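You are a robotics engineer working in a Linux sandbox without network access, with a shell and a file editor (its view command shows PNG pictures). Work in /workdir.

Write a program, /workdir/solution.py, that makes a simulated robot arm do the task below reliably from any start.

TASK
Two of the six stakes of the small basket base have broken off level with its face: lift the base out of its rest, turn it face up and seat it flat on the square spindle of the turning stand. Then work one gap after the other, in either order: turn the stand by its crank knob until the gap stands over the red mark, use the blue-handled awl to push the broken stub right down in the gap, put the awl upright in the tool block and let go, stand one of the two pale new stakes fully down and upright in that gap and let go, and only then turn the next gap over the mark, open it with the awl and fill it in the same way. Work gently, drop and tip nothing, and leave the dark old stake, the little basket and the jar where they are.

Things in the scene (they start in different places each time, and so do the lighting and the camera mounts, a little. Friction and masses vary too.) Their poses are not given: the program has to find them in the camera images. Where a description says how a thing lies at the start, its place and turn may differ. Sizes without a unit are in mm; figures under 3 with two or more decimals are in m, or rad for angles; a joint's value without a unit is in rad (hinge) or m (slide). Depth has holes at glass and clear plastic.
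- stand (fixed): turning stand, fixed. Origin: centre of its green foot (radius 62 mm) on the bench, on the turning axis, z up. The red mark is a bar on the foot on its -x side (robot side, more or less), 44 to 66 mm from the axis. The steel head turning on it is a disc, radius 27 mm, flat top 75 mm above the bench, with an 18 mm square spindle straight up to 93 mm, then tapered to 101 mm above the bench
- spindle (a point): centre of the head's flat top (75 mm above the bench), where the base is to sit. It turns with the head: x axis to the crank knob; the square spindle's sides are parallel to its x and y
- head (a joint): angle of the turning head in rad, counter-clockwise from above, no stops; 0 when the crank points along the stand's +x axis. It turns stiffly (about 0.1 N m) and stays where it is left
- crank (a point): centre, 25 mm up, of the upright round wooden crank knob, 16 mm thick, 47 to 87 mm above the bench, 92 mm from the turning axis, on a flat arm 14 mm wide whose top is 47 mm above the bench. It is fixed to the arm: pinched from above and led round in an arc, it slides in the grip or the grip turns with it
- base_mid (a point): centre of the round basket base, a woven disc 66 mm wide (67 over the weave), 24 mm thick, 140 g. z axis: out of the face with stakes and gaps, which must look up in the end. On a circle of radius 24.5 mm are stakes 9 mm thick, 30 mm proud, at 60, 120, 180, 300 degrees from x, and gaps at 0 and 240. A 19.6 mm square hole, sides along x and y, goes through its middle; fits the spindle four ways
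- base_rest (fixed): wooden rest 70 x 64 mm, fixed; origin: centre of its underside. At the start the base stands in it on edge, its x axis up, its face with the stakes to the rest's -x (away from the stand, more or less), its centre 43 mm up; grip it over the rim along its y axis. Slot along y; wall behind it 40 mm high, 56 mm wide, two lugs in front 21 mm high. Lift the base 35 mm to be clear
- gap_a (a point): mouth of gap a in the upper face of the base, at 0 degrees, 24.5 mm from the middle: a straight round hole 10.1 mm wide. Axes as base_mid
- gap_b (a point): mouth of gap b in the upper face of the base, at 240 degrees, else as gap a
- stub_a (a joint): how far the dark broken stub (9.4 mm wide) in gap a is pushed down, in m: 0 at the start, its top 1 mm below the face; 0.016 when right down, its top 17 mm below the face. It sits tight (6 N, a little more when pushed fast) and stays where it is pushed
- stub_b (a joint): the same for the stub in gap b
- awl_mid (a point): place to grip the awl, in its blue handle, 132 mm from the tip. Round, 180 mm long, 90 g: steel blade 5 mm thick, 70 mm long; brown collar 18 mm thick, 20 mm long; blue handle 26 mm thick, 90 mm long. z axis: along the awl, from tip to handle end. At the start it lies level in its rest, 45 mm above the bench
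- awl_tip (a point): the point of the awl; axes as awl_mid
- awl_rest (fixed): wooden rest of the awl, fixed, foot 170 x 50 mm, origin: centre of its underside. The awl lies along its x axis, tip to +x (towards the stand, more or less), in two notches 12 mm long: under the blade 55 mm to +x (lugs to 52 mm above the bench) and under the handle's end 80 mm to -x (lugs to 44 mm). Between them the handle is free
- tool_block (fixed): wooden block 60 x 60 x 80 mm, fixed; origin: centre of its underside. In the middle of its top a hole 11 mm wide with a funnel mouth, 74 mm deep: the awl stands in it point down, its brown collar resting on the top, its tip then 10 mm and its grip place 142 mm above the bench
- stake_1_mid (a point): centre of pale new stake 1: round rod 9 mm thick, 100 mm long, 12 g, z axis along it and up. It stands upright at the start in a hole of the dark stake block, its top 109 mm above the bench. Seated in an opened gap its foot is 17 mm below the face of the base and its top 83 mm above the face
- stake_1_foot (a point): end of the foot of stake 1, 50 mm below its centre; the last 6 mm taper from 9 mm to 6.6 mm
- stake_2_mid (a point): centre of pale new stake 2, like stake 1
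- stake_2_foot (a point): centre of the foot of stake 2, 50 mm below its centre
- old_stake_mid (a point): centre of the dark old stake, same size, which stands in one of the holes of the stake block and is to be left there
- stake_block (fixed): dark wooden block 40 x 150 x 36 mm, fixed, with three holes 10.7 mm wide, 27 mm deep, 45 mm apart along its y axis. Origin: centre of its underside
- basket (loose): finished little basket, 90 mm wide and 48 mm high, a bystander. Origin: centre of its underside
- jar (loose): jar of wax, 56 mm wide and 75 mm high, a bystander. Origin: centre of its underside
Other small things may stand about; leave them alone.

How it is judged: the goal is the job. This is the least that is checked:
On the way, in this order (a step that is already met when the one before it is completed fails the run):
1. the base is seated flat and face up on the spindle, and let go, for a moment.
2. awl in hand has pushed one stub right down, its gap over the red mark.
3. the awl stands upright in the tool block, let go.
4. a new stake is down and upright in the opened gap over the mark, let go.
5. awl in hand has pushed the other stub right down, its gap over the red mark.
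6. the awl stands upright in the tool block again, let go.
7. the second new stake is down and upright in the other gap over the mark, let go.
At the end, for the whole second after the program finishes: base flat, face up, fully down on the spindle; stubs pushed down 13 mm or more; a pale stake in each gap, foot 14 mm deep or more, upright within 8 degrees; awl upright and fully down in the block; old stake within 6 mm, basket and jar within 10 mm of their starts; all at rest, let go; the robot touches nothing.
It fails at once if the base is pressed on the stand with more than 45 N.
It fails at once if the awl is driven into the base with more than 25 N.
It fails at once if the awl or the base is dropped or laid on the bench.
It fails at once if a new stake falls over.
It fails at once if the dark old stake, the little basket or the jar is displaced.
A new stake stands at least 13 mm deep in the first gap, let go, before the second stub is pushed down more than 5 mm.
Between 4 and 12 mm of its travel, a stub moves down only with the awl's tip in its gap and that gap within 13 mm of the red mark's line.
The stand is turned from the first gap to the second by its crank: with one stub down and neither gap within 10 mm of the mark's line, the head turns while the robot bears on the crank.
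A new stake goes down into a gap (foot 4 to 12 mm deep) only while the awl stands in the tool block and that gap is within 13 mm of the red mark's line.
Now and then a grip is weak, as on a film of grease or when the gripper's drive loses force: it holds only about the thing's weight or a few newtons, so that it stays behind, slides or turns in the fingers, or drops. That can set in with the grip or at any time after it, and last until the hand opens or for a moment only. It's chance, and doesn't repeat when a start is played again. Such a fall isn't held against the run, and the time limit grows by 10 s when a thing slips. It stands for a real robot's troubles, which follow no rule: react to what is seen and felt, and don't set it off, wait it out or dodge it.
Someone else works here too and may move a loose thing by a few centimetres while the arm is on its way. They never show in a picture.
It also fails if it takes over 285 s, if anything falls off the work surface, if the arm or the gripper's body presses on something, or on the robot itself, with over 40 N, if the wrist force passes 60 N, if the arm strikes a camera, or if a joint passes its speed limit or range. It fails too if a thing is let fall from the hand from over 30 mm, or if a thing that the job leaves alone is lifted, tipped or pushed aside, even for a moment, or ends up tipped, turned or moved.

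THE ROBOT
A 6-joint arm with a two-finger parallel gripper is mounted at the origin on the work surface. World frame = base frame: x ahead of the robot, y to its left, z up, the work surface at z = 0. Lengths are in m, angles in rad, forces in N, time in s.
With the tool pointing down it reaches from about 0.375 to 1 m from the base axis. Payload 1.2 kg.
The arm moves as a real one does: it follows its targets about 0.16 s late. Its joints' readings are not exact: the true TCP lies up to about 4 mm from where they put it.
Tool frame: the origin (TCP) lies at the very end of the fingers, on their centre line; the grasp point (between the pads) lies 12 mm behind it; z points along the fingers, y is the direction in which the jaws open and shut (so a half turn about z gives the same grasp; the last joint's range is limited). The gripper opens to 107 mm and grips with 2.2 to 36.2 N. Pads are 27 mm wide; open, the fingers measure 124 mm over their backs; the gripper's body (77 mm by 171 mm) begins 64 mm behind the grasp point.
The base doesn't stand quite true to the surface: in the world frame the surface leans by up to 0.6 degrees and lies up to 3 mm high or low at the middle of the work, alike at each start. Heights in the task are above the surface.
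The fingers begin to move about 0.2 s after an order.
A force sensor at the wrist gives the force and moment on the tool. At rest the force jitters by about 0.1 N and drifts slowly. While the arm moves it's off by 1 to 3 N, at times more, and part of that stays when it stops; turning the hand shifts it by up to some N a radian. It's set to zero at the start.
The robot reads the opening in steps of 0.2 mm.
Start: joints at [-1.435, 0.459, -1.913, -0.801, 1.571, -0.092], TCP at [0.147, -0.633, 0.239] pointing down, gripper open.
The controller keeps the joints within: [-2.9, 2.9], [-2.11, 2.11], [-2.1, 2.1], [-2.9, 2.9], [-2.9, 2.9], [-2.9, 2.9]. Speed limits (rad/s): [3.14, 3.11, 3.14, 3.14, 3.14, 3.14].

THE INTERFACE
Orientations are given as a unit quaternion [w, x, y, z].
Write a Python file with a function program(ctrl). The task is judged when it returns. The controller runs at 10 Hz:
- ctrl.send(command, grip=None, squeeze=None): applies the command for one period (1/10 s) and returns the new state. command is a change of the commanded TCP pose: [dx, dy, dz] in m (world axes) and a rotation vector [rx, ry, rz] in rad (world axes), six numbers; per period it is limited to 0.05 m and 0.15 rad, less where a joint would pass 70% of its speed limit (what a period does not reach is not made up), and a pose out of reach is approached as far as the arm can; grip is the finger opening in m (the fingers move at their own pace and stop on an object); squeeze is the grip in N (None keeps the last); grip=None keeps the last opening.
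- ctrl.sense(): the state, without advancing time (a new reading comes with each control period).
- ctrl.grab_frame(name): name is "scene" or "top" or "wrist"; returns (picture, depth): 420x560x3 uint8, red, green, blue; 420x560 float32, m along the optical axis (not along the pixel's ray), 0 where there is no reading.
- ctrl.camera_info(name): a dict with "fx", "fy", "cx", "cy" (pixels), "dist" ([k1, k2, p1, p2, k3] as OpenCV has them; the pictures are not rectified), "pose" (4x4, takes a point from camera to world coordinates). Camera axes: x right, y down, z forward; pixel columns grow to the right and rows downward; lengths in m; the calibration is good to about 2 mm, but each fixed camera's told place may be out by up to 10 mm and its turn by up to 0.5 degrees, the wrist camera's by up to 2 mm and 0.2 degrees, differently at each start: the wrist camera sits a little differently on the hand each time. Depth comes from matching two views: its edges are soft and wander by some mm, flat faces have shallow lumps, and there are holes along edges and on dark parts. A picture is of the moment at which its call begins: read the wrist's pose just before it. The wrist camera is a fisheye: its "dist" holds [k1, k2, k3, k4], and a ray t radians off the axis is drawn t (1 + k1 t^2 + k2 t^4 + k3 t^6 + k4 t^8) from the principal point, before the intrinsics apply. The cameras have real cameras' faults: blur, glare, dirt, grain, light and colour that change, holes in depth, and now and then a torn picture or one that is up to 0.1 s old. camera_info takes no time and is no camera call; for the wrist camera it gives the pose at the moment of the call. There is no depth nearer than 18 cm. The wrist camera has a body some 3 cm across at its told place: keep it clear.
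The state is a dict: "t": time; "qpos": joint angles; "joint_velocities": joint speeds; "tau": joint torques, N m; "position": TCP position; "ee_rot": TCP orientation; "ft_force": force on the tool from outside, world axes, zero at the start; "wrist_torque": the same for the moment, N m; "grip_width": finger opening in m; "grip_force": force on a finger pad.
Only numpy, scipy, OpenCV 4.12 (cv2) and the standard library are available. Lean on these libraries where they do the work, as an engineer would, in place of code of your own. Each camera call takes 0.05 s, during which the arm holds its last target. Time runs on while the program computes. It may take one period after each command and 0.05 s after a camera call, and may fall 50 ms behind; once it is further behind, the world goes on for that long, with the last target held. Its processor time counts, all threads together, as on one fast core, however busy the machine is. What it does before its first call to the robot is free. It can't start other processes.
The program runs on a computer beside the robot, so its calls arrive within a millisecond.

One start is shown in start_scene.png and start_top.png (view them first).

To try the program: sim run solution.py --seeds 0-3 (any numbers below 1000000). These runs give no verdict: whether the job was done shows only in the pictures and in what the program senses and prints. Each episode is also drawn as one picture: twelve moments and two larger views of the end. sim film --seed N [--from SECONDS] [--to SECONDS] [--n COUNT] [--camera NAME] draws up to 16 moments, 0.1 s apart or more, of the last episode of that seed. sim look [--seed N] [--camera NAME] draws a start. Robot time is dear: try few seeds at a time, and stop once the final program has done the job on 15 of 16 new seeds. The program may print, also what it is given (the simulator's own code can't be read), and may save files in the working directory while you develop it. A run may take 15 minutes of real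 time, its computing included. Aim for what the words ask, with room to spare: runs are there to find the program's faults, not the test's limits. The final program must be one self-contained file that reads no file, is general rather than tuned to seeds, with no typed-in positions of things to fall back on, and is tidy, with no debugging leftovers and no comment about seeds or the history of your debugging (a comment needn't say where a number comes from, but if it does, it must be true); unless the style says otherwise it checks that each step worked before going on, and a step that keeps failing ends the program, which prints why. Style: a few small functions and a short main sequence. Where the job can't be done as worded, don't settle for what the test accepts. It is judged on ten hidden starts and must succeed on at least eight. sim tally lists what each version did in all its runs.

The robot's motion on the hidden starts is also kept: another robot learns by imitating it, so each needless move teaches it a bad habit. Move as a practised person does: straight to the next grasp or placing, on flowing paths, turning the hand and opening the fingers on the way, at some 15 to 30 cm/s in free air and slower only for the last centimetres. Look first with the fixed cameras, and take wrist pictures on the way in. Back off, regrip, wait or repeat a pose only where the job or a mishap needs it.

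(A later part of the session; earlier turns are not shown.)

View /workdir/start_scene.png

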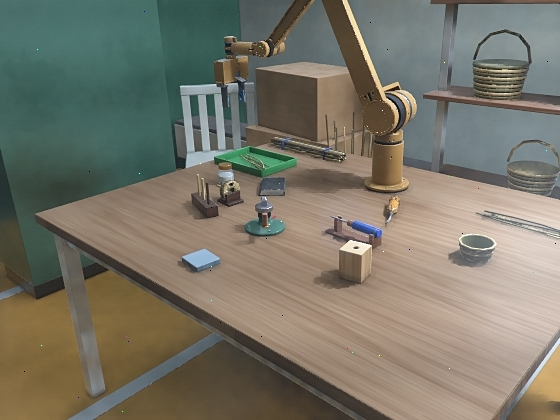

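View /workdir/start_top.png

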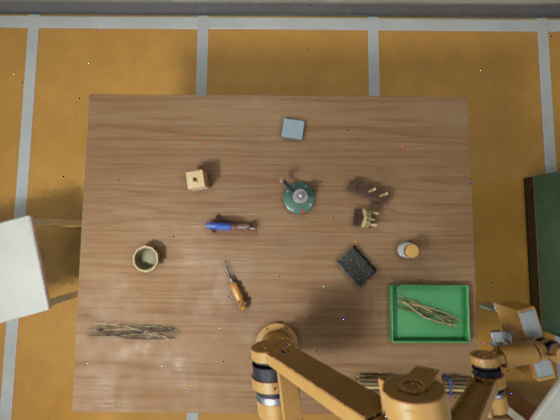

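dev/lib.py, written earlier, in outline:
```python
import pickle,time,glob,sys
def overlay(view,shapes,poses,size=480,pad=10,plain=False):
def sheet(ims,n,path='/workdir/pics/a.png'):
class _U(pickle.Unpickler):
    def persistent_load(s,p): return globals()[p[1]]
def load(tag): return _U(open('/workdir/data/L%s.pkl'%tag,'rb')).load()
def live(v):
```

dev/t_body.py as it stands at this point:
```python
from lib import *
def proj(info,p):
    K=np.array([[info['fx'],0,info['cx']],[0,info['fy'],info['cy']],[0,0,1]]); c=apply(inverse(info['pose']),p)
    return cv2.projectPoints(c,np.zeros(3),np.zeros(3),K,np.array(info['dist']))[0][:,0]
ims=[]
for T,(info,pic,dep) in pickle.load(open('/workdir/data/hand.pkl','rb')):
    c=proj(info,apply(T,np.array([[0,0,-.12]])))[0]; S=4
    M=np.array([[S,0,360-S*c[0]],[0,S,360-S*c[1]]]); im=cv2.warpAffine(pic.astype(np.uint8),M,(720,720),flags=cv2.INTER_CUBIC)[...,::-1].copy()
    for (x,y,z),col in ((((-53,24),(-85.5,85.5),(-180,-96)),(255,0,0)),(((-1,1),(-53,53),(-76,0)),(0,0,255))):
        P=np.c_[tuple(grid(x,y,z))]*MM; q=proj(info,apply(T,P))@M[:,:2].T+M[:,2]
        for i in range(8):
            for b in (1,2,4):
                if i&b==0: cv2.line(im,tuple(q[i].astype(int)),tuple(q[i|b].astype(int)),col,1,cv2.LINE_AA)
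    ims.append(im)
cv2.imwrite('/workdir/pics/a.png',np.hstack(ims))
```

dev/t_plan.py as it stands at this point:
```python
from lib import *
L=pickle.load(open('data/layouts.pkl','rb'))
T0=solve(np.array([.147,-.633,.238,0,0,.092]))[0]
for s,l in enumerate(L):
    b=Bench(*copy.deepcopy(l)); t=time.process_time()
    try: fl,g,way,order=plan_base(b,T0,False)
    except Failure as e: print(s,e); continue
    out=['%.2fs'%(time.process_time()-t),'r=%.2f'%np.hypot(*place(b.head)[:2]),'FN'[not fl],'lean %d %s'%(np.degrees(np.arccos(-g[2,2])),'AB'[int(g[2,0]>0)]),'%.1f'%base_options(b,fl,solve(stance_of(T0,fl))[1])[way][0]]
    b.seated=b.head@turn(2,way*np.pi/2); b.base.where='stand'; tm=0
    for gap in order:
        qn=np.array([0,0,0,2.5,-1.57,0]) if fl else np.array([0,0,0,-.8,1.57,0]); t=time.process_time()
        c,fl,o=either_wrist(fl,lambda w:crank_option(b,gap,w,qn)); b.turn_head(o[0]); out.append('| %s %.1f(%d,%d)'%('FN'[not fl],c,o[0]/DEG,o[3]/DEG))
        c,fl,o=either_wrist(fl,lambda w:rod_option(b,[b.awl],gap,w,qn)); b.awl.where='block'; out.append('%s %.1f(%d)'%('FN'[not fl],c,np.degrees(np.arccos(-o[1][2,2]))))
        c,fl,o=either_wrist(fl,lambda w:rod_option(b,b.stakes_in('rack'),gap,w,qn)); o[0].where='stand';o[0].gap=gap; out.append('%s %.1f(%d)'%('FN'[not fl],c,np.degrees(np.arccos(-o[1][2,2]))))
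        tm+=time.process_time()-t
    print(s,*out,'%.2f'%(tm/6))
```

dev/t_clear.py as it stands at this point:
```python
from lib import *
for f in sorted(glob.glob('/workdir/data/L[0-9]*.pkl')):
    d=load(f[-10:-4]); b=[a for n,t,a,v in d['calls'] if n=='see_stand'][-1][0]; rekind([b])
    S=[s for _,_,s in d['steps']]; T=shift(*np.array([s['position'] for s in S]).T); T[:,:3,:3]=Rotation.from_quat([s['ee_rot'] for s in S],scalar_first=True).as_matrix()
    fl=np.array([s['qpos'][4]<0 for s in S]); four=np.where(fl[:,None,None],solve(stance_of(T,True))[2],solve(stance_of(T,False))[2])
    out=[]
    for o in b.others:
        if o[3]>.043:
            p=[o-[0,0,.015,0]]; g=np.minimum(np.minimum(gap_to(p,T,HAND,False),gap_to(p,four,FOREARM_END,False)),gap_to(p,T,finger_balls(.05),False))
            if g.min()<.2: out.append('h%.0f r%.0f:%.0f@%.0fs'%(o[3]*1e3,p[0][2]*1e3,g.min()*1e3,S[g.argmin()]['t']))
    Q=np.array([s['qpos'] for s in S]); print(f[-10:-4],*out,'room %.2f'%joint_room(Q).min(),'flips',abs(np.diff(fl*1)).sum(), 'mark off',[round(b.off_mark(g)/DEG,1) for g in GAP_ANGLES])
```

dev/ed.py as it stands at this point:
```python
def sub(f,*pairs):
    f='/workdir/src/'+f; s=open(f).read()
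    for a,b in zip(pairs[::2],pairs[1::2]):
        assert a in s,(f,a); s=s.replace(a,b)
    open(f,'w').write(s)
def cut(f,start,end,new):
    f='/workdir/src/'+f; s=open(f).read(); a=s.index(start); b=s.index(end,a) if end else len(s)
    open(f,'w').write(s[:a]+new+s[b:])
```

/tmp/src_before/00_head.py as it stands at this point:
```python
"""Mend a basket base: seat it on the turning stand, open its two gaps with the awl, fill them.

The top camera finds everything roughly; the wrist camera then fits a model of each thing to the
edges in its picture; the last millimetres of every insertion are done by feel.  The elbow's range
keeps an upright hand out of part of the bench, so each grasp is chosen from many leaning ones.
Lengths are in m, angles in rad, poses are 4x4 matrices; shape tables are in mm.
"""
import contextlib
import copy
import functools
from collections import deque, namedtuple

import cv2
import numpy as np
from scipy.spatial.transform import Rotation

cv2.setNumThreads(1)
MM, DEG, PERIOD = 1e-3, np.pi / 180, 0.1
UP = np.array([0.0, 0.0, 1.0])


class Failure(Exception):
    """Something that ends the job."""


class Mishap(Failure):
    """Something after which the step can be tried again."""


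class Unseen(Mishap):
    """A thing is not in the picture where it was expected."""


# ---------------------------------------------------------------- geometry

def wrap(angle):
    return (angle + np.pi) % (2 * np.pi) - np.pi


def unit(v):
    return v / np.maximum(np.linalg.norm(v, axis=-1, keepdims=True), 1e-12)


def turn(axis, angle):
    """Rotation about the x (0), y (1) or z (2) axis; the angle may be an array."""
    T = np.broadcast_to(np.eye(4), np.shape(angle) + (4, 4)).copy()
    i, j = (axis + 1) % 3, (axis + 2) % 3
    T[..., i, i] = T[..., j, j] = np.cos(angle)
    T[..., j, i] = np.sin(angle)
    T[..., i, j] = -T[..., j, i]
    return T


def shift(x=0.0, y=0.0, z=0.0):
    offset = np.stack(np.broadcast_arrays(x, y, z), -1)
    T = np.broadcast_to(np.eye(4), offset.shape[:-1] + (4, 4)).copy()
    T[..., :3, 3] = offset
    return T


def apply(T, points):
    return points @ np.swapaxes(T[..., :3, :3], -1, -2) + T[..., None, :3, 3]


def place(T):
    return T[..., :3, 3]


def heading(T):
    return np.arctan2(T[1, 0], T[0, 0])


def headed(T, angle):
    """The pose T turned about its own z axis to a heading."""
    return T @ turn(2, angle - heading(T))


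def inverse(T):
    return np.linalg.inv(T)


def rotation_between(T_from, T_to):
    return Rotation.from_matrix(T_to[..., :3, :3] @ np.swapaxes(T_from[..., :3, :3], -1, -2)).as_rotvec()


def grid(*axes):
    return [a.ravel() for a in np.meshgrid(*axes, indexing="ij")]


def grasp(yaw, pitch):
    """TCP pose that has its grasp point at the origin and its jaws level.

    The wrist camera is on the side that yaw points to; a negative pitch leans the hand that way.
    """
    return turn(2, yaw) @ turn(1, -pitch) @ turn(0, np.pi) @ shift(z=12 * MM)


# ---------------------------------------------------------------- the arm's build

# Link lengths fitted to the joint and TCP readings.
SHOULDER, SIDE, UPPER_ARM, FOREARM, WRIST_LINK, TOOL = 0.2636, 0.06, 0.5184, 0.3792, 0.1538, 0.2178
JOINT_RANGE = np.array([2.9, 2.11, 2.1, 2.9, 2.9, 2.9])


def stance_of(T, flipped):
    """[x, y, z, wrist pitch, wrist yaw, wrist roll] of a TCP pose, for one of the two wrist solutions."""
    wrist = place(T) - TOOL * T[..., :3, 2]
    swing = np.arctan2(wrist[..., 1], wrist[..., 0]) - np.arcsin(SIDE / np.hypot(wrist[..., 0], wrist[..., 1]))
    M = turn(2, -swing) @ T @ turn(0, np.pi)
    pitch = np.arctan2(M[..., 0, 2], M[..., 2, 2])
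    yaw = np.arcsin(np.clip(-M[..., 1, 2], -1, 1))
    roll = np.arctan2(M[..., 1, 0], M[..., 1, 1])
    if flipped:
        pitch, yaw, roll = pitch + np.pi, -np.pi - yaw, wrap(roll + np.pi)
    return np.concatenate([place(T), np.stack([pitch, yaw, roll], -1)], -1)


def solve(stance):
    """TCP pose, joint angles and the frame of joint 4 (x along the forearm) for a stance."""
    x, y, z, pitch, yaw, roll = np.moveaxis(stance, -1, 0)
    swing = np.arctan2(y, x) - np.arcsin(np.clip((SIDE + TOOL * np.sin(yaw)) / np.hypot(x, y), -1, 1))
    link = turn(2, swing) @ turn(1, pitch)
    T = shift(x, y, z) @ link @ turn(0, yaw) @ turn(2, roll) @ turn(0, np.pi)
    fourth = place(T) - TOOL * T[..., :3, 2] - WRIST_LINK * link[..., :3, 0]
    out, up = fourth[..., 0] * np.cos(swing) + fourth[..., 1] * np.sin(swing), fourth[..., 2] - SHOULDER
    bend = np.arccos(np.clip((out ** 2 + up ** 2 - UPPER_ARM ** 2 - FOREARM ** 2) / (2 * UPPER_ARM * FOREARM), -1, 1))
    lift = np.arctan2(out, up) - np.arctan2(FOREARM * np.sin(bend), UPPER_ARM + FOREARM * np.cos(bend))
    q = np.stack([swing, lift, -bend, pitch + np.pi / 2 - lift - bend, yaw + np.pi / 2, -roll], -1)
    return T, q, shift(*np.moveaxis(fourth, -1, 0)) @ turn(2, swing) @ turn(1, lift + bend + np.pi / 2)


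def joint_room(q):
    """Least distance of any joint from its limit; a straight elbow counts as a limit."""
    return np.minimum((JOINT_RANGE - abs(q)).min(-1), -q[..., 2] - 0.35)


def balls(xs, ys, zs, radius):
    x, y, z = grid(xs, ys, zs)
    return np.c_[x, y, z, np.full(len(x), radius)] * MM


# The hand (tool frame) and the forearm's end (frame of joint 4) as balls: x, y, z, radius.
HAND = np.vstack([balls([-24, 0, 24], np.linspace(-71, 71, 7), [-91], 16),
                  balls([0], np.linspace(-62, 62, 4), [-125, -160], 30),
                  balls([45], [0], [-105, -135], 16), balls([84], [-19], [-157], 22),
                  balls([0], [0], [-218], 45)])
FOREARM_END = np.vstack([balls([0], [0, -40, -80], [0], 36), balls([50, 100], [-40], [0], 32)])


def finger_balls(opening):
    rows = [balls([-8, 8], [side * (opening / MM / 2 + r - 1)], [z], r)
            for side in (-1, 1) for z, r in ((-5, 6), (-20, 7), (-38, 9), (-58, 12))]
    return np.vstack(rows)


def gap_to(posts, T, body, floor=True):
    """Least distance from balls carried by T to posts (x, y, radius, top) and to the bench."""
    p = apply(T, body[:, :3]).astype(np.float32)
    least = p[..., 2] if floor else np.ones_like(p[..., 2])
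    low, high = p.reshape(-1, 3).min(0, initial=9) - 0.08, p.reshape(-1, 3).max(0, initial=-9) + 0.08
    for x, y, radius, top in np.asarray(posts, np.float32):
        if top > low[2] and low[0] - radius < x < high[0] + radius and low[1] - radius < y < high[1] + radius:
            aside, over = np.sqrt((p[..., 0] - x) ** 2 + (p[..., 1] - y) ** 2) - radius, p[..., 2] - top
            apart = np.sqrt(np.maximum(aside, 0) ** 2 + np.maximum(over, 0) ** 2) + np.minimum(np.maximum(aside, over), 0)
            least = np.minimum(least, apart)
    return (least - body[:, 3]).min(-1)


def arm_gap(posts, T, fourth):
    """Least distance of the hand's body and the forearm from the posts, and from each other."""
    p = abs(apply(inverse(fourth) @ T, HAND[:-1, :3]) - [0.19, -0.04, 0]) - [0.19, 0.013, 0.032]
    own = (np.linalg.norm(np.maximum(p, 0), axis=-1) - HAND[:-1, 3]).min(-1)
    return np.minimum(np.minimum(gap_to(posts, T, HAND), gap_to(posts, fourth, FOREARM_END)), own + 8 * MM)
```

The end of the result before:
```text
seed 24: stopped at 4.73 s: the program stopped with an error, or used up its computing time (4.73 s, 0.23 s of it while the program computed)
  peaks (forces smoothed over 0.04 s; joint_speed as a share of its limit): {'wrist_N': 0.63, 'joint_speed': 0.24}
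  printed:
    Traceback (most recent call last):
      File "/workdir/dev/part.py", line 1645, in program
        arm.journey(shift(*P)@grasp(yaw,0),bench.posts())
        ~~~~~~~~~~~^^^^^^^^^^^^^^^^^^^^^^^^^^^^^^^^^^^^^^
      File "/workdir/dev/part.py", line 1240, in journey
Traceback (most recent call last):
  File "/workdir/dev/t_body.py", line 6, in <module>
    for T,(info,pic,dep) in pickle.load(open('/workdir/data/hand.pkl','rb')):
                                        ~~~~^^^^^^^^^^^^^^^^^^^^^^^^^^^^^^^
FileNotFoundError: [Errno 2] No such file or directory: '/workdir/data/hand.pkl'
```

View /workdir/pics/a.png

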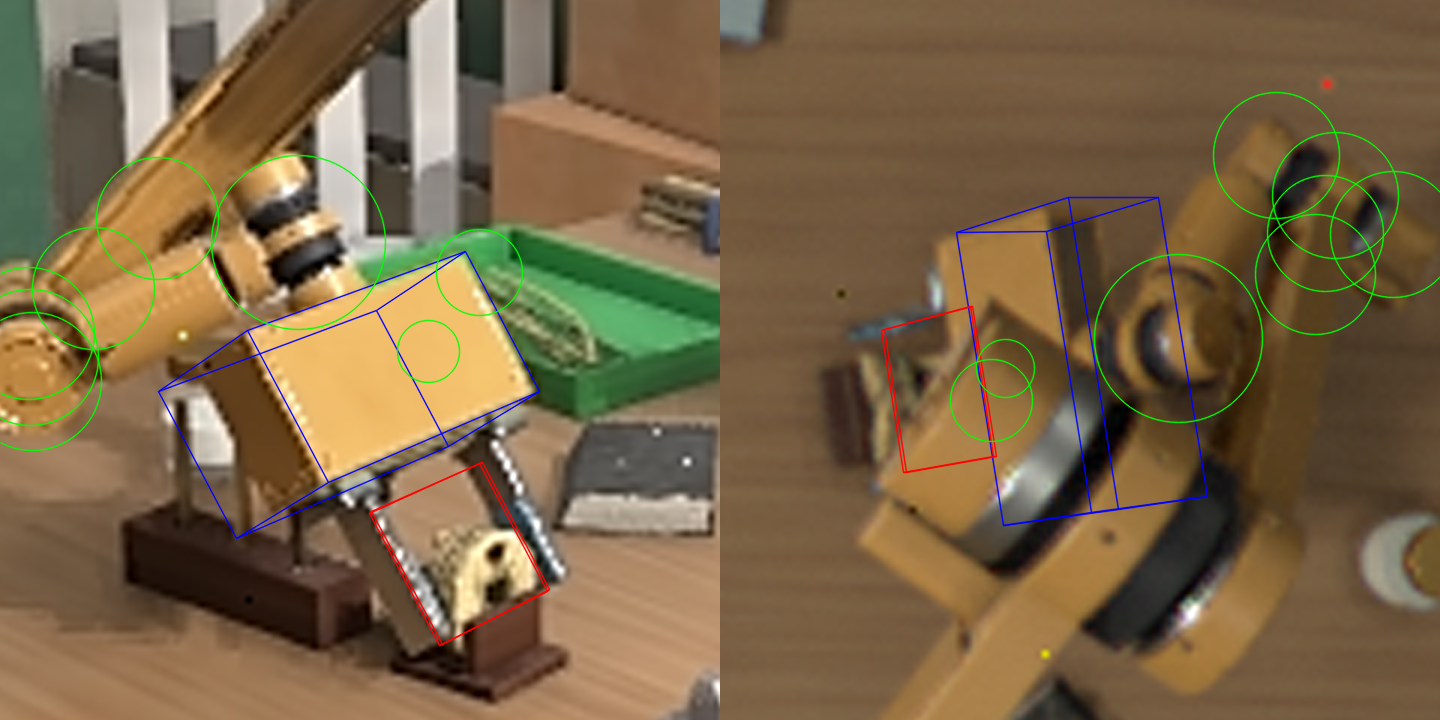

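```bash
cd /workdir; sim film --seed 105 --from 30.3 --to 68.2 --n 2; sim film --seed 112 --from 29.3 --to 59 --n 2; sim film --seed 109 --from 30.4 --to 45.6 --n 2; python - <<'E'
import cv2,glob,os,numpy as np
fs=sorted(glob.glob('/workdir/pics/part_*'),key=os.path.getmtime)[-3:]
ims=[cv2.imread(f) for f in fs]; print([i.shape for i in ims])
cv2.imwrite('/workdir/pics/a.png',np.vstack([np.hstack([cv2.resize(i[30:270,k*600+220:k*600+460],None,fx=2.2,fy=2.2,interpolation=cv2.INTER_CUBIC) for i in ims]) for k in (0,1)]))
E
```

View /workdir/pics/a.png

```text
picture: /workdir/pics/part_9_105.png
picture: /workdir/pics/part_10_112.png
picture: /workdir/pics/part_11_109.png
[(450, 1200, 3), (450, 1200, 3), (450, 1200, 3)]
```

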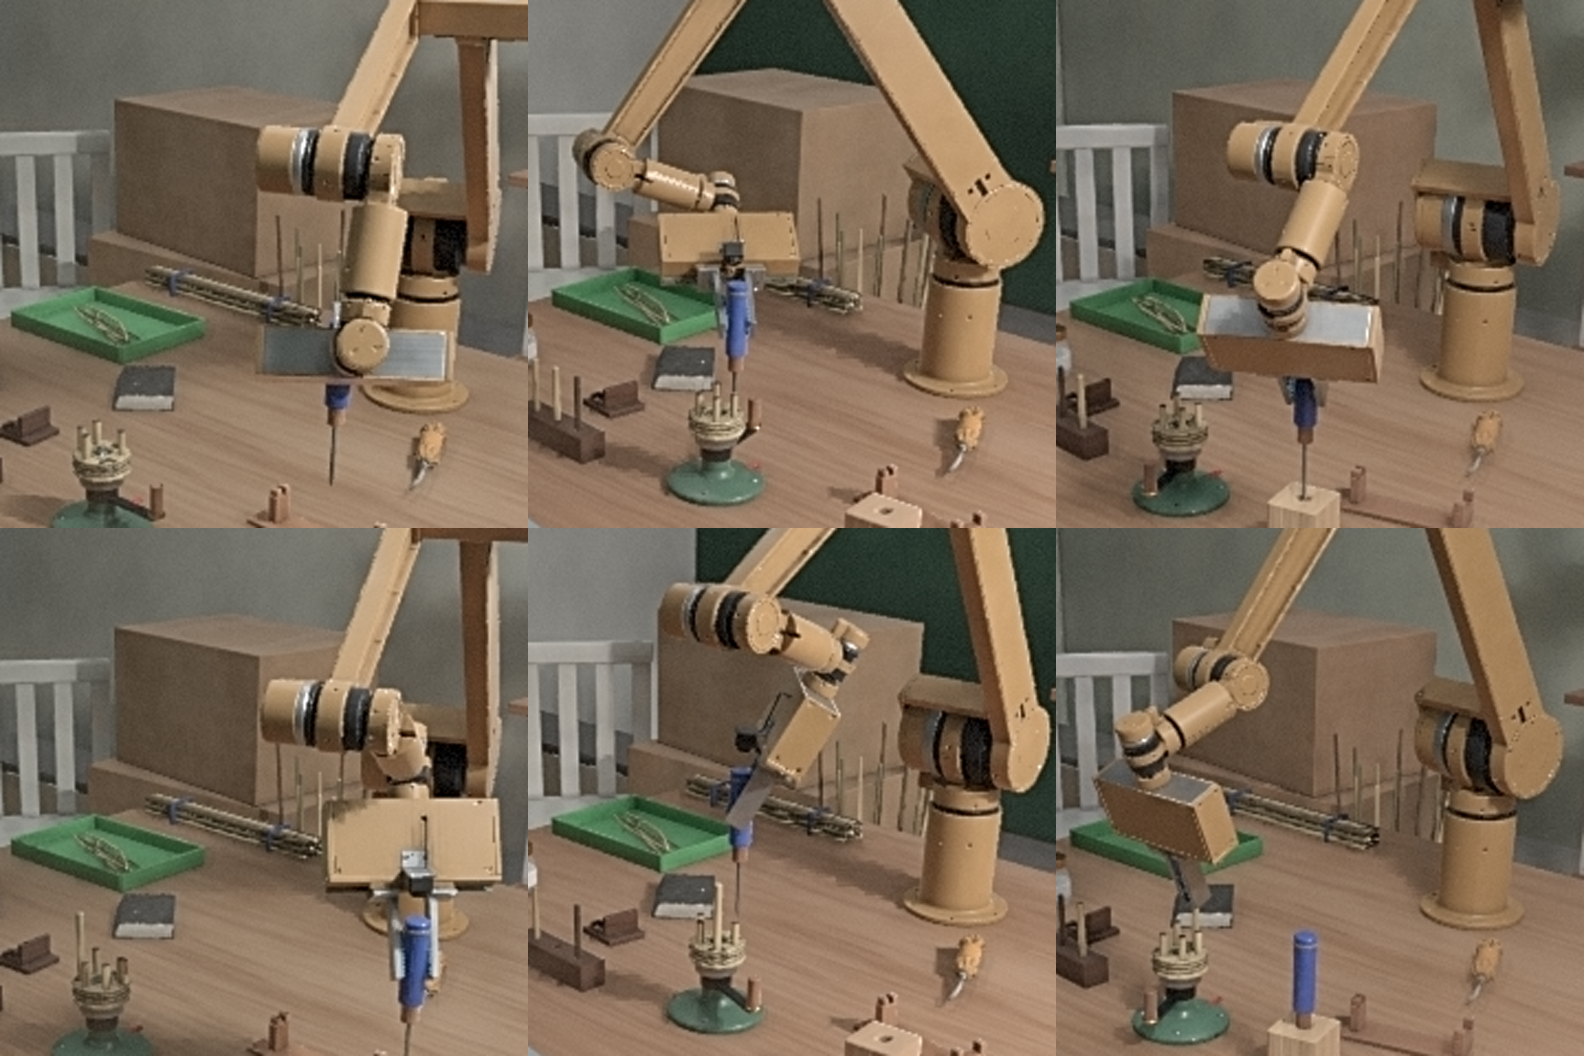

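```bash
cd /workdir/dev; export OMP_NUM_THREADS=1; cat > t_body.py <<'E'
from lib import *
info=pickle.load(open('/workdir/data/pinch24.pkl','rb'))[0][0][0]
def proj(p):
    K=np.array([[info['fx'],0,info['cx']],[0,info['fy'],info['cy']],[0,0,1]]); c=apply(inverse(info['pose']),p)
    return (cv2.projectPoints(c,np.zeros(3),np.zeros(3),K,np.array(info['dist']))[0][:,0]+.5)*600/560-.5
ims=[]
for tag,t,f,k in (('823443',59,'part_10_112',1),('453566',68.2,'part_9_105',1)):
    s=min((s for _,_,s in load(tag)['steps']),key=lambda s:abs(s['t']-t)); T=shift(*s['position']); T[:3,:3]=Rotation.from_quat(s['ee_rot'],scalar_first=True).as_matrix()
    pic=cv2.imread('/workdir/pics/%s.png'%f)[:,600*k:600*k+600]
    c=proj(apply(T,np.array([[0,0,-.12]])))[0]; S=7
    M=np.array([[S,0,360-S*c[0]],[0,S,360-S*c[1]]]); im=cv2.warpAffine(pic,M,(720,720),flags=cv2.INTER_CUBIC)
    for (x,y,z),col in ((((-24,24),(-85.5,85.5),(-180,-96)),(255,0,0)),(((-53,-24),(-12,12),(-125,-95)),(0,0,255))):
        P=np.c_[tuple(grid(x,y,z))]*MM; q=proj(apply(T,P))@M[:,:2].T+M[:,2]
        for i in range(8):
            for b in (1,2,4):
                if i&b==0: cv2.line(im,tuple(q[i].astype(int)),tuple(q[i|b].astype(int)),col,1,cv2.LINE_AA)
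    ims.append(im)
cv2.imwrite('/workdir/pics/a.png',np.hstack(ims))
E
python t_body.py
```

View /workdir/pics/a.png

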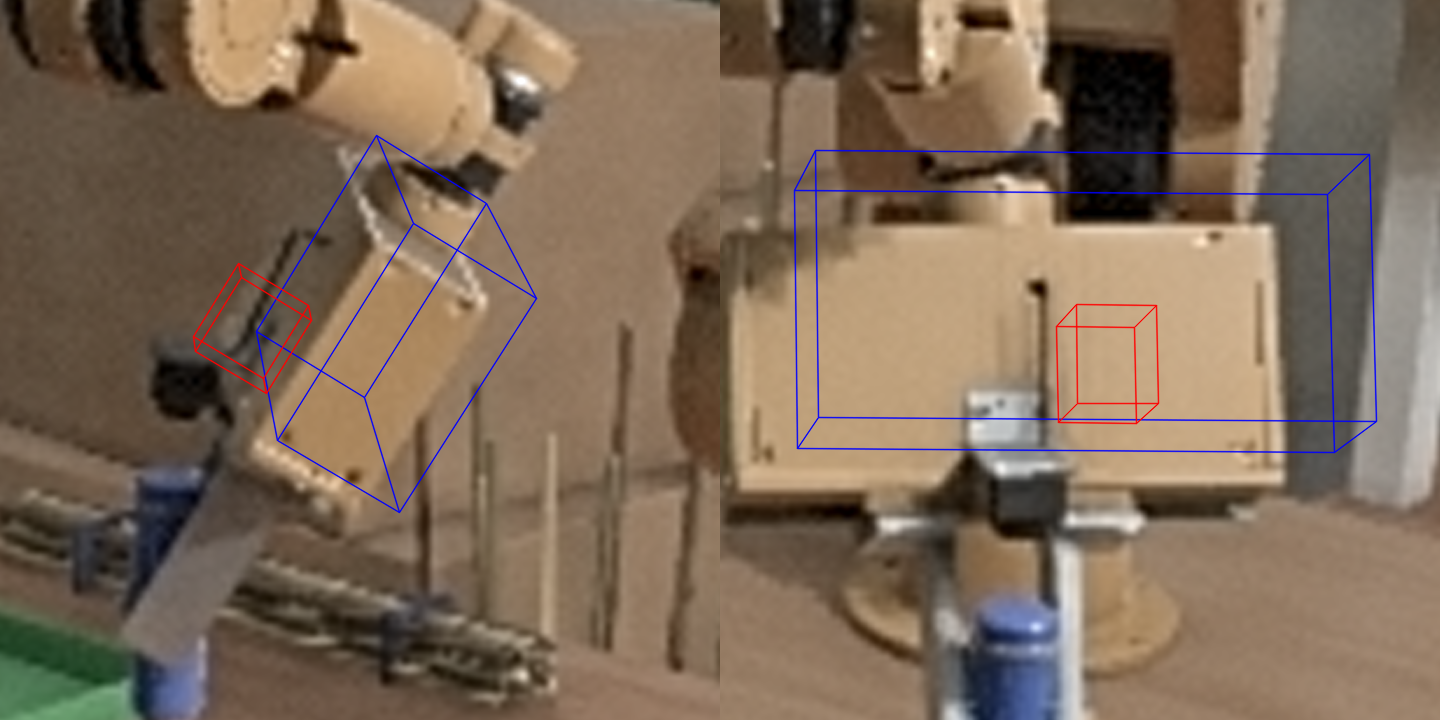

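```bash
cd /workdir/dev; export OMP_NUM_THREADS=1; python t_plan.py > /tmp/plan_old.txt; cat > t_clear.py <<'E'
from lib import *
L=pickle.load(open('data/layouts.pkl','rb')) if 0 else pickle.load(open('/workdir/data/layouts.pkl','rb'))
def shell(x,y,z): 
    P=np.c_[tuple(grid(*[np.linspace(a,b,max(int((b-a)/5),1)+1) for a,b in (x,y,z)]))]; lo,hi=P.min(0),P.max(0)
    P=P[((P==lo)|(P==hi)).any(1)]; return np.c_[P,np.zeros(len(P))]*MM
TRUE=np.vstack([shell((-25,25),(-86,86),(-180,-90)),shell((-20,20),(-86,86),(-90,-76)),shell((-56,-25),(-14,14),(-120,-86)),shell((-38,-25),(-8,8),(-160,-120))])
if __name__=='__main__':
  T0=solve(np.array([.147,-.633,.238,0,0,.092]))[0]; G=[]
  for s,l in enumerate(L):
    b=Bench(*copy.deepcopy(l))
    try: fl,g,way,order=plan_base(b,T0,False)
    except Failure as e: print(s,e); continue
    p=b.pose_of(b.base)@g; P=np.concatenate([backed(p,.065,.045,.03,.015,0),above(p,.02,.04,.06)])
    gap=gap_to(b.posts(b.base),P,TRUE).min()*1e3; G.append(gap)
    if gap<18: print(s,'lean %.0f'%np.degrees(np.arccos(-g[2,2])),'FN'[not fl],'true %.0f'%gap,'model %.0f'%(gap_to(b.posts(b.base),P,HAND).min()*1e3))
  print(len(L),np.sort(G).round())
E
ls /workdir/data/layouts.pkl; head -3 /tmp/plan_old.txt; python t_clear.py
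```

```text
/workdir/data/layouts.pkl
4 lean 65 F true 15 model 32
24 lean 55 N true -4 model 7
25 lean 40 N true 11 model 25
32 lean 35 N true 9 model 11
35 lean 35 N true 13 model 15
40 [-4.  9. 11. 13. 15. 18. 20. 21. 22. 23. 24. 26. 26. 27. 27. 27. 33. 35. 36. 37. 38. 40. 40. 40. 40. 40. 41. 43. 43. 43. 43. 43. 45. 45. 46. 48. 49. 51. 51. 54.]
Traceback (most recent call last):
  File "/workdir/dev/t_plan.py", line 2, in <module>
    L=pickle.load(open('data/layouts.pkl','rb'))
                  ~~~~^^^^^^^^^^^^^^^^^^^^^^^^^
FileNotFoundError: [Errno 2] No such file or directory: 'data/layouts.pkl'
```

```bash
cd /workdir; export OMP_NUM_THREADS=1; python dev/t_plan.py > /tmp/plan_old.txt; cp -r src /tmp/src_v24; cd dev; python - <<'E'
from ed import *
sub('00_head.py','''HAND = np.vstack([balls([-24, 0, 24], np.linspace(-71, 71, 7), [-91], 16),
                  balls([0], np.linspace(-62, 62, 4), [-125, -160], 30),
                  balls([45], [0], [-105, -135], 16), balls([84], [-19], [-157], 22),
''','''HAND = np.vstack([balls([-18, 18], np.linspace(-74, 74, 8), [-89], 17),
                  balls([0], np.linspace(-64, 64, 5), [-115, -138, -161], 32),
                  balls([-41], [0], [-96, -112], 23), balls([-28], [0], [-130, -150], 18),
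                  balls([84], [-19], [-157], 22),
''')
E
python - <<'E'
from t_clear import *
d=(np.linalg.norm(TRUE[:,None,:3]-HAND[:,:3],axis=-1)-HAND[:,3]).min(1); print('uncovered',np.percentile(d,[50,90,99,100])*1e3,TRUE[d.argmax()]*1e3,len(HAND)); s=TRUE[:,2]>-.15; print(d[s].max()*1e3,TRUE[s][d[s].argmax()]*1e3)
E
python t_clear.py; cd ..; python dev/t_plan.py > /tmp/plan_new.txt; paste -d'\n' /tmp/plan_old.txt /tmp/plan_new.txt | cut -c1-170
```

```text
uncovered [-5.13 -0.35  5.34  8.24] [  0. -86. -76.   0.] 37
8.238858928247929 [  0. -86. -76.   0.]
24 no grasp of the base is within reach and clear of other things
32 lean 40 N true 9 model 6
35 lean 35 N true 13 model 13
40 [ 9. 13. 18. 20. 21. 22. 23. 26. 26. 27. 27. 27. 28. 32. 32. 33. 35. 36. 37. 38. 39. 40. 40. 40. 40. 41. 43. 43. 43. 43. 45. 45. 45. 46. 48. 48. 49. 51. 54.]
0 0.44s r=0.56 F lean 65 A 4.7 | F 0.9(67,0) F 1.8(59) F 0.2(0) | F 1.7(-119,0) F 0.4(29) F 0.2(0) 0.02
0 0.39s r=0.56 F lean 65 A 5.6 | F 0.9(67,0) F 1.8(59) F 0.2(0) | F 1.7(-119,0) F 0.4(29) F 0.2(0) 0.02
1 0.39s r=0.58 F lean 59 A 2.4 | F 1.0(-62,0) F 1.9(59) F 0.3(7) | F 2.0(119,0) F 0.3(29) F 0.6(7) 0.02
1 0.37s r=0.58 F lean 59 A 2.2 | F 0.6(27,0) F 2.1(59) F 0.3(7) | F 3.5(-239,0) F 0.3(29) F 0.6(7) 0.02
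2 0.27s r=0.61 N lean 45 A 7.4 | N 0.2(9,0) N 2.6(50) N 1.6(14) | N 2.9(-120,-29) N 0.7(29) N 2.9(14) 0.02
2 0.29s r=0.61 N lean 45 A 8.5 | N 0.3(9,-14) N 3.0(59) N 1.6(14) | N 2.9(-120,-29) N 0.7(29) N 2.9(14) 0.02
3 0.40s r=0.70 N lean 45 A 1.5 | N 1.9(100,-14) N 2.6(50) N 0.2(0) | N 1.6(119,0) N 0.7(29) N 0.4(0) 0.02
3 0.44s r=0.70 N lean 45 A 1.5 | N 1.9(100,-14) N 2.6(50) N 0.2(0) | N 1.9(119,-14) N 0.7(29) N 0.4(0) 0.02
4 0.30s r=0.56 F lean 65 A 4.4 | F 0.8(65,0) F 1.5(50) F 0.6(7) | F 2.0(119,0) F 0.4(29) F 0.9(14) 0.02
4 0.22s r=0.56 F lean 70 A 6.9 | F 0.8(65,0) F 1.6(50) F 0.6(7) | F 2.0(119,-14) F 0.4(29) F 0.9(14) 0.02
5 0.34s r=0.51 F lean 50 A 9.6 | F 1.5(88,0) F 2.5(65) F 0.3(7) | F 1.3(120,0) F 0.4(29) F 0.4(7) 0.02
5 0.38s r=0.51 F lean 54 A 8.5 | F 0.8(28,0) F 2.5(65) F 0.3(7) | F 1.6(-120,0) F 0.4(29) F 0.4(7) 0.02
6 0.30s r=0.69 N lean 45 A 2.0 | N 1.5(-73,-14) N 2.3(50) N 1.3(14) | N 1.6(-120,0) N 0.7(29) N 3.5(22) 0.02
6 0.32s r=0.69 N lean 45 A 2.0 | N 1.5(-73,-14) N 2.3(50) N 1.3(14) | N 1.6(-120,-14) N 0.7(29) N 3.5(22) 0.02
7 0.52s r=0.67 N lean 35 A 2.4 | N 0.6(-16,-14) N 2.4(50) N 0.4(7) | N 2.0(-120,-14) N 0.6(29) N 0.8(7) 0.02
7 0.54s r=0.67 N lean 35 A 2.4 | N 0.6(-16,-14) N 2.4(50) N 0.4(7) | N 2.0(-120,-14) N 0.6(29) N 0.8(7) 0.02
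8 0.29s r=0.58 F lean 45 A 3.0 | F 0.8(10,0) F 2.4(65) F 0.4(7) | F 1.9(120,0) F 0.3(29) F 0.9(14) 0.02
8 0.29s r=0.58 F lean 45 A 3.0 | F 0.8(10,0) F 2.7(65) F 0.4(7) | F 2.3(120,-14) F 0.3(29) F 0.9(14) 0.02
9 0.38s r=0.55 F lean 75 A 6.0 | F 1.0(73,0) F 1.4(50) F 0.2(0) | F 1.6(-120,0) F 0.4(29) F 0.3(7) 0.02
9 0.36s r=0.55 F lean 75 A 6.2 | F 0.9(73,0) F 1.5(54) F 0.2(0) | F 1.6(-120,0) F 0.4(29) F 0.3(7) 0.02
10 0.12s r=0.55 F lean 54 A 2.1 | F 0.4(29,0) F 2.8(70) F 0.5(7) | F 3.4(-120,0) F 0.4(29) F 0.5(7) 0.02
10 0.10s r=0.55 F lean 54 A 2.1 | F 0.4(29,0) F 2.8(70) F 0.5(7) | F 3.2(-120,0) F 0.4(29) F 0.5(7) 0.02
11 0.12s r=0.55 N lean 70 A 5.9 | F 9.1(-72,0) F 3.0(50) F 2.5(0) | F 1.8(-120,0) F 0.5(29) F 0.4(7) 0.02
11 0.14s r=0.55 N lean 70 A 5.6 | F 9.1(-72,0) F 3.1(54) F 2.5(0) | F 1.9(-120,-14) F 0.5(29) F 0.4(7) 0.02
12 0.25s r=0.61 N lean 50 A 2.3 | F 9.0(-58,0) F 4.1(65) F 2.4(0) | F 2.8(-120,-29) F 0.4(29) F 0.2(0) 0.02
12 0.28s r=0.61 N lean 50 A 2.4 | F 9.0(-58,0) F 4.2(65) F 2.4(0) | F 3.0(-120,-29) F 0.4(29) F 0.2(0) 0.02
13 0.19s r=0.60 N lean 45 A 4.0 | N 0.2(7,0) N 3.1(45) N 1.7(14) | N 2.4(-120,-29) N 0.7(29) N 3.3(14) 0.02
13 0.19s r=0.60 N lean 45 A 4.2 | N 0.3(7,-14) N 3.1(45) N 1.7(14) | N 2.4(-120,-29) N 0.7(29) N 3.3(14) 0.01
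14 0.46s r=0.57 F lean 59 A 2.1 | F 0.6(30,0) F 2.2(65) F 0.2(0) | F 1.4(120,0) F 0.4(29) F 0.4(7) 0.02
14 0.46s r=0.57 F lean 59 A 2.1 | F 0.6(30,0) F 2.4(65) F 0.2(0) | F 1.4(120,0) F 0.4(29) F 0.4(7) 0.02
15 0.32s r=0.64 N lean 54 A 3.3 | N 0.4(-4,0) N 2.8(45) N 0.9(7) | N 1.8(-120,0) N 0.7(29) N 1.4(7) 0.02
15 0.33s r=0.64 N lean 50 A 2.6 | N 0.5(-4,-14) N 2.8(45) N 0.9(7) | N 1.9(-120,-14) N 0.7(29) N 1.4(7) 0.02
16 0.35s r=0.54 F lean 54 A 1.7 | F 0.9(58,0) F 1.5(54) F 0.7(7) | F 2.1(120,-14) F 0.5(29) F 0.8(7) 0.02
16 0.38s r=0.54 F lean 54 A 1.7 | F 0.8(58,0) F 1.7(54) F 0.7(7) | F 2.3(120,-14) F 0.5(29) F 0.8(7) 0.02
17 0.11s r=0.53 N lean 40 A 2.2 | F 10.2(170,0) F 3.4(54) F 2.6(7) | F 2.2(120,0) F 0.4(29) F 0.4(7) 0.02
17 0.11s r=0.53 N lean 45 A 2.6 | F 10.2(170,-14) F 3.4(54) F 2.6(7) | F 2.2(120,0) F 0.4(29) F 0.4(7) 0.03
18 0.13s r=0.54 F lean 65 A 5.6 | F 1.1(63,0) F 1.9(59) F 0.1(0) | F 1.3(120,0) F 0.4(29) F 0.1(0) 0.02
18 0.12s r=0.54 F lean 65 A 4.9 | F 1.1(63,0) F 1.9(59) F 0.1(0) | F 1.3(120,0) F 0.4(29) F 0.1(0) 0.02
19 0.44s r=0.58 F lean 59 A 2.5 | F 0.9(43,0) F 2.5(65) F 0.3(7) | F 1.4(120,0) F 0.3(29) F 0.3(7) 0.02
19 0.44s r=0.58 F lean 59 A 2.7 | F 0.8(43,0) F 2.5(59) F 0.3(7) | F 1.4(120,0) F 0.3(29) F 0.3(7) 0.02
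20 0.19s r=0.59 N lean 75 A 6.9 | N 0.8(49,-14) N 8.9(59) N 2.2(22) | N 2.2(-120,-14) N 0.7(29) N 3.3(22) 0.02
20 0.38s r=0.59 N lean 75 A 7.1 | N 0.8(49,-14) N 9.0(59) N 2.2(22) | N 2.2(-120,-14) N 0.7(29) N 3.3(22) 0.01
21 0.22s r=0.57 F lean 50 A 2.1 | F 0.5(39,0) F 2.3(65) F 0.3(7) | F 1.9(-120,0) F 0.3(29) F 0.4(7) 0.02
21 0.18s r=0.57 F lean 50 A 2.1 | F 0.5(39,0) F 2.4(65) F 0.3(7) | F 1.8(-120,0) F 0.3(29) F 0.4(7) 0.02
22 0.32s r=0.60 N lean 50 A 2.4 | N 0.2(0,0) N 3.2(40) N 1.7(14) | N 5.4(-120,-14) N 0.7(29) N 3.3(14) 0.02
22 0.27s r=0.60 N lean 50 A 2.4 | N 0.3(0,-14) N 3.6(40) N 1.7(14) | N 6.8(-120,-14) N 0.7(29) N 3.3(14) 0.02
23 0.11s r=0.56 F lean 54 A 5.0 | F 0.2(6,0) F 2.9(70) F 0.1(0) | F 1.5(-120,0) F 0.3(29) F 0.2(0) 0.02
23 0.12s r=0.56 F lean 54 A 5.0 | F 0.2(6,0) F 2.9(70) F 0.1(0) | F 1.5(-120,0) F 0.3(29) F 0.2(0) 0.02
24 0.07s r=0.62 N lean 54 A 8.7 | N 0.3(15,0) N 2.8(50) N 1.3(14) | N 2.1(-120,-29) N 0.8(29) N 2.7(7) 0.02
24 no grasp of the base is within reach and clear of other things
25 0.14s r=0.55 N lean 40 A 2.5 | F 8.9(-46,0) F 3.1(54) F 2.6(7) | F 1.8(-120,0) F 0.4(29) F 0.4(7) 0.02
25 0.25s r=0.55 F lean 54 A 6.5 | F 1.0(43,0) F 1.7(54) F 0.3(7) | F 2.0(-120,14) F 0.4(29) F 0.4(7) 0.02
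26 0.43s r=0.69 N lean 40 A 2.6 | N 1.2(-60,-14) N 2.4(50) N 0.4(0) | N 1.5(-120,0) N 0.7(29) N 0.6(0) 0.02
26 0.40s r=0.69 N lean 40 A 2.6 | N 1.2(-60,-14) N 2.4(50) N 0.4(0) | N 1.6(-120,-14) N 0.7(29) N 0.6(0) 0.02
27 0.38s r=0.59 F lean 50 A 2.0 | F 0.9(18,0) F 2.5(65) F 0.1(0) | F 5.5(120,14) F 0.3(29) F 0.1(0) 0.02
27 0.41s r=0.59 F lean 50 A 2.5 | F 1.5(-72,0) F 2.9(70) F 0.1(0) | F 5.4(-239,0) F 0.3(29) F 0.1(0) 0.02
28 0.34s r=0.72 N lean 65 A 4.2 | N 2.0(103,0) N 2.9(50) N 0.4(7) | N 1.3(120,0) N 0.9(29) N 2.1(14) 0.02
28 0.44s r=0.72 N lean 59 A 3.6 | N 2.0(103,0) N 2.9(50) N 0.4(7) | N 1.6(120,-14) N 0.9(29) N 2.1(14) 0.02
29 0.27s r=0.53 F lean 59 A 4.1 | F 1.2(-62,0) F 1.7(54) F 0.3(7) | F 1.4(120,0) F 0.4(29) F 0.4(7) 0.02
29 0.31s r=0.53 F lean 59 A 4.1 | F 1.2(-62,0) F 1.7(54) F 0.3(7) | F 1.4(120,0) F 0.4(29) F 0.4(7) 0.02
30 0.37s r=0.67 N lean 25 A 3.5 | N 1.5(81,-14) N 2.5(50) N 0.3(7) | N 2.2(120,-29) N 0.7(29) N 0.5(7) 0.02
30 0.41s r=0.67 N lean 29 A 3.8 | N 1.5(81,-14) N 2.5(50) N 0.3(7) | N 2.2(120,-29) N 0.7(29) N 0.5(7) 0.02
31 0.33s r=0.59 N lean 45 A 3.5 | N 0.4(-8,-14) N 2.8(50) N 2.2(22) | N 2.3(-120,-29) N 0.7(29) N 3.7(14) 0.01
31 0.41s r=0.59 N lean 45 A 3.5 | N 0.4(-8,-14) N 2.8(50) N 2.2(22) | N 2.3(-120,-29) N 0.7(29) N 3.7(14) 0.02
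32 0.29s r=0.63 N lean 35 A 5.9 | N 0.2(13,0) F 9.7(59) F 2.6(7) | F 5.6(-120,-14) F 0.3(29) F 0.3(7) 0.02
32 0.37s r=0.63 N lean 40 A 7.7 | N 0.4(13,-14) F 9.7(59) F 2.6(7) | F 4.3(-120,-14) F 0.3(29) F 0.3(7) 0.02
33 0.35s r=0.63 N lean 45 A 2.3 | N 0.4(-11,0) N 3.3(45) N 1.0(14) | N 2.1(-120,-14) N 0.7(29) N 1.7(7) 0.02
33 0.37s r=0.63 N lean 50 A 2.3 | N 0.5(-11,-14) N 3.4(45) N 1.0(14) | N 2.4(-120,-14) N 0.7(29) N 1.7(7) 0.02
34 0.25s r=0.50 F lean 59 A 7.0 | F 1.0(93,0) F 1.5(50) F 0.5(7) | F 2.0(120,0) F 0.4(29) F 0.7(7) 0.02
34 0.28s r=0.50 N lean 40 A 2.2 | F 10.3(-176,0) F 3.2(54) F 2.7(7) | F 2.2(120,-14) F 0.4(29) F 0.7(7) 0.02
35 0.20s r=0.64 N lean 35 A 4.6 | N 2.7(179,-14) N 2.5(54) N 0.9(7) | F 9.8(120,-29) F 2.2(29) F 2.5(7) 0.02
35 0.22s r=0.64 N lean 35 A 5.1 | N 2.7(179,-14) N 2.5(54) N 0.9(7) | F 9.8(120,-29) F 2.2(29) F 2.5(7) 0.02
36 0.39s r=0.62 F lean 59 A 2.8 | F 2.7(69,0) F 2.2(65) F 0.3(7) | F 3.2(-120,0) F 0.5(29) F 0.4(7) 0.02
36 0.45s r=0.62 F lean 59 A 2.8 | F 2.7(69,0) F 2.2(65) F 0.3(7) | F 3.2(-120,0) F 0.5(29) F 0.4(7) 0.02
37 0.39s r=0.61 N lean 35 A 3.6 | N 0.3(-5,0) N 2.6(50) N 1.4(14) | N 2.2(-120,-29) N 0.8(29) N 2.7(7) 0.02
37 0.37s r=0.61 N lean 35 A 3.8 | N 0.4(-5,-14) N 2.6(50) N 1.4(14) | N 2.2(-120,-29) N 0.8(29) N 2.7(7) 0.01
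38 0.25s r=0.61 N lean 40 A 1.9 | N 2.3(-67,-29) N 3.5(40) N 1.4(14) | N 2.2(-120,-14) N 0.7(29) N 2.6(7) 0.01
38 0.33s r=0.61 N lean 40 A 1.9 | N 2.3(-67,-29) N 3.8(40) N 1.4(14) | N 2.3(-120,-14) N 0.7(29) N 2.6(7) 0.02
39 0.20s r=0.63 N lean 40 A 3.2 | N 0.2(10,0) N 2.7(45) N 1.0(14) | N 2.0(-120,-14) N 0.6(29) N 1.9(7) 0.02
39 0.24s r=0.63 N lean 40 A 3.2 | N 0.4(10,-14) N 2.7(45) N 1.0(14) | N 2.0(-120,-14) N 0.6(29) N 1.9(7) 0.02
```

```bash
cd /workdir/dev; export OMP_NUM_THREADS=1; cat > t_24.py <<'E'
from t_clear import *
for s in map(int,sys.argv[1:]):
  b=Bench(*copy.deepcopy(L[s]))
  for fl in (False,True):
   for spin in (-30,-15,0,15,30):
    leans=np.arange(25,96,5)*DEG; g=grasp(np.full(len(leans),spin*DEG),-leans); p=b.pose_of(b.base)@g
    P=np.concatenate([backed(p,STAND_OFF,.03,0),above(p,.07)],-3); T,q,f=solve(stance_of(P,fl))
    c,_=pick_strain(b,b.base,g,fl)
    best=[]
    for way in range(4):
        seat=b.head@turn(2,way*np.pi/2)@SEATED@g; poses=np.concatenate([above(seat,.05,0),backed(seat,STAND_OFF)],1)
        best.append(strain(poses,fl,b.posts(b.base),finger_balls(.09),b.posts(b.base,'stand'))[0])
    f_=lambda x:' '.join('%4.0f'%v if v<999 else '   -' for v in x)
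    print(s,'FN'[not fl],spin,'\n  gap ',f_(arm_gap(b.posts(b.base),T,f).min(-1)*1e3),'\n  fing',f_(gap_to(b.posts(b.base,'base_rest'),T,finger_balls(.09),False).min(-1)*1e3),'\n  room',f_(np.minimum(joint_room(q),abs(np.sin(q[...,4]))-.3).min(-1)*100),'\n  pick',f_(c),'\n  seat',f_(np.min(best,0)))
E
python t_24.py 24
```

```text
24 N -30 
  gap   -24  -27  -25  -20  -15   -9   -3    4   10   18   24   31   38   46   46 
  fing   17   17   17   19   24   31   38   46   52   55   58   60   60   59   59 
  room   49   46   43   40   37   34   31   28   26   23   20   17   14   11    8 
  pick    -    -    -    -    -    -    -    -    5    3    2    2    2    3    3 
  seat    0    0    0    0    0    0    1    2    4    6    8    9    -    -    -
24 N -15 
  gap   -28  -30  -26  -24  -23  -21  -16   -7    1   10   18   25   33   41   49 
  fing   21   26   32   34   37   41   47   51   55   57   59   61   62   62   61 
  room   30   35   32   28   24   21   17   14   10    7    4    1   -2   -5   -7 
  pick    -    -    -    -    -    -    -    -    -    5    3    -    -    -    - 
  seat    0    0    0    0    0    0    0    1    2    1    2    -    -    -    -
24 N 0 
  gap   -27  -27  -24  -18  -18  -18  -15   -6    2   10   18   25   33   41   49 
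  fing   28   30   31   32   35   40   46   53   58   60   62   63   63   63   63 
  room    8   14   20   17   13    8    4    0   -4   -7  -10  -13  -16  -18  -21 
  pick    -    -    -    -    -    -    -    -    -    -    -    -    -    -    - 
  seat    0    0    0    0    0    0    0    0    0    0    0    4    -    -    -
24 N 15 
  gap   -26  -29  -20  -11   -7   -3    1    6   12   19   25   32   39   46   54 
  fing   15   16   15   18   23   30   37   46   54   62   64   65   65   64   64 
  room  -17  -10   -3    4    3   -2   -7  -11  -15  -19  -22  -26  -30  -33  -36 
  pick    -    -    -    -    -    -    -    -    -    -    -    -    -    -    - 
  seat    0    0    0    0    0    0    0    0    0    0    0    4    -    -    -
24 N 30 
  gap   -26  -22  -14   -6    1    7   12   18   23   29   35   42   46   47   46 
  fing    2   -0    3   10   19   27   36   46   53   59   66   68   67   67   66 
  room  -10  -19  -23  -19  -10  -10  -16  -20  -25  -30  -35  -39  -42  -45  -47 
  pick    -    -    -    -    -    -    -    -    -    -    -    -    -    -    - 
  seat    0    0    0    0    0    0    1    2    4    6    8    -    -    -    -
24 F -30 
  gap   -58  -39  -25  -20  -20  -22  -24  -24  -23  -14   -6    3   11   19   26 
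  fing   17   17   17   19   24   31   38   46   52   55   58   60   60   59   59 
  room  -68  -65  -62  -58  -54  -50  -46  -41  -36  -31  -26  -21  -16  -11   -6 
  pick    -    -    -    -    -    -    -    -    -    -    -    -    -    -    - 
  seat    0    0    0    0    0    0    0    0    0    2    -    -    -    -    -
24 F -15 
  gap   -44  -30  -26  -24  -23  -21  -16   -7    1   10   18   25   33   41   49 
  fing   21   26   32   34   37   41   47   51   55   57   59   61   62   62   61 
  room  -57  -52  -46  -40  -34  -28  -22  -16  -10   -4    2    8   14   19   25 
  pick    -    -    -    -    -    -    -    -    -    -    -    2    1    1    1 
  seat    0    0    0    0    0    0    1    2    -    -    -    -    -    -    -
24 F 0 
  gap   -37  -27  -24  -18  -18  -18  -15   -6    2   10   18   25   33   41   49 
  fing   28   30   31   32   35   40   46   53   58   60   62   63   63   63   63 
  room  -48  -40  -32  -25  -17   -9   -1    7   14   22   29   36   42   48   54 
  pick    -    -    -    -    -    -    -    -    -    3    1    0    0    0    0 
  seat    0    0    0    0    0    0    1    -    -    -    -    -    -    -    -
24 F 15 
  gap   -38  -29  -20  -11   -7   -3    1    6   12   19   25   32   39   46   54 
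  fing   15   16   15   18   23   30   37   46   54   62   64   65   65   64   64 
  room  -40  -31  -21  -12   -2    8   18   27   36   46   54   61   58   53   49 
  pick    -    -    -    -    -    -    -    6    3    1    1    1    1    1    1 
  seat    0    0    0    0    0    0    0    0    0    3    -    -    -    -    -
24 F 30 
  gap   -48  -23  -14   -8    1    7   12   18   23   29   35   42   46   47   46 
  fing    2   -0    3   10   19   27   36   46   53   59   66   68   67   67   66 
  room  -36  -25  -14   -2    9   21   33   45   49   51   52   45   39   34   29 
  pick    -    -    -    -    -    6    5    3    2    2    2    2    2    2    2 
  seat    0    0    0    0    0    0    0    0    0    0    1    5    -    -    -
```

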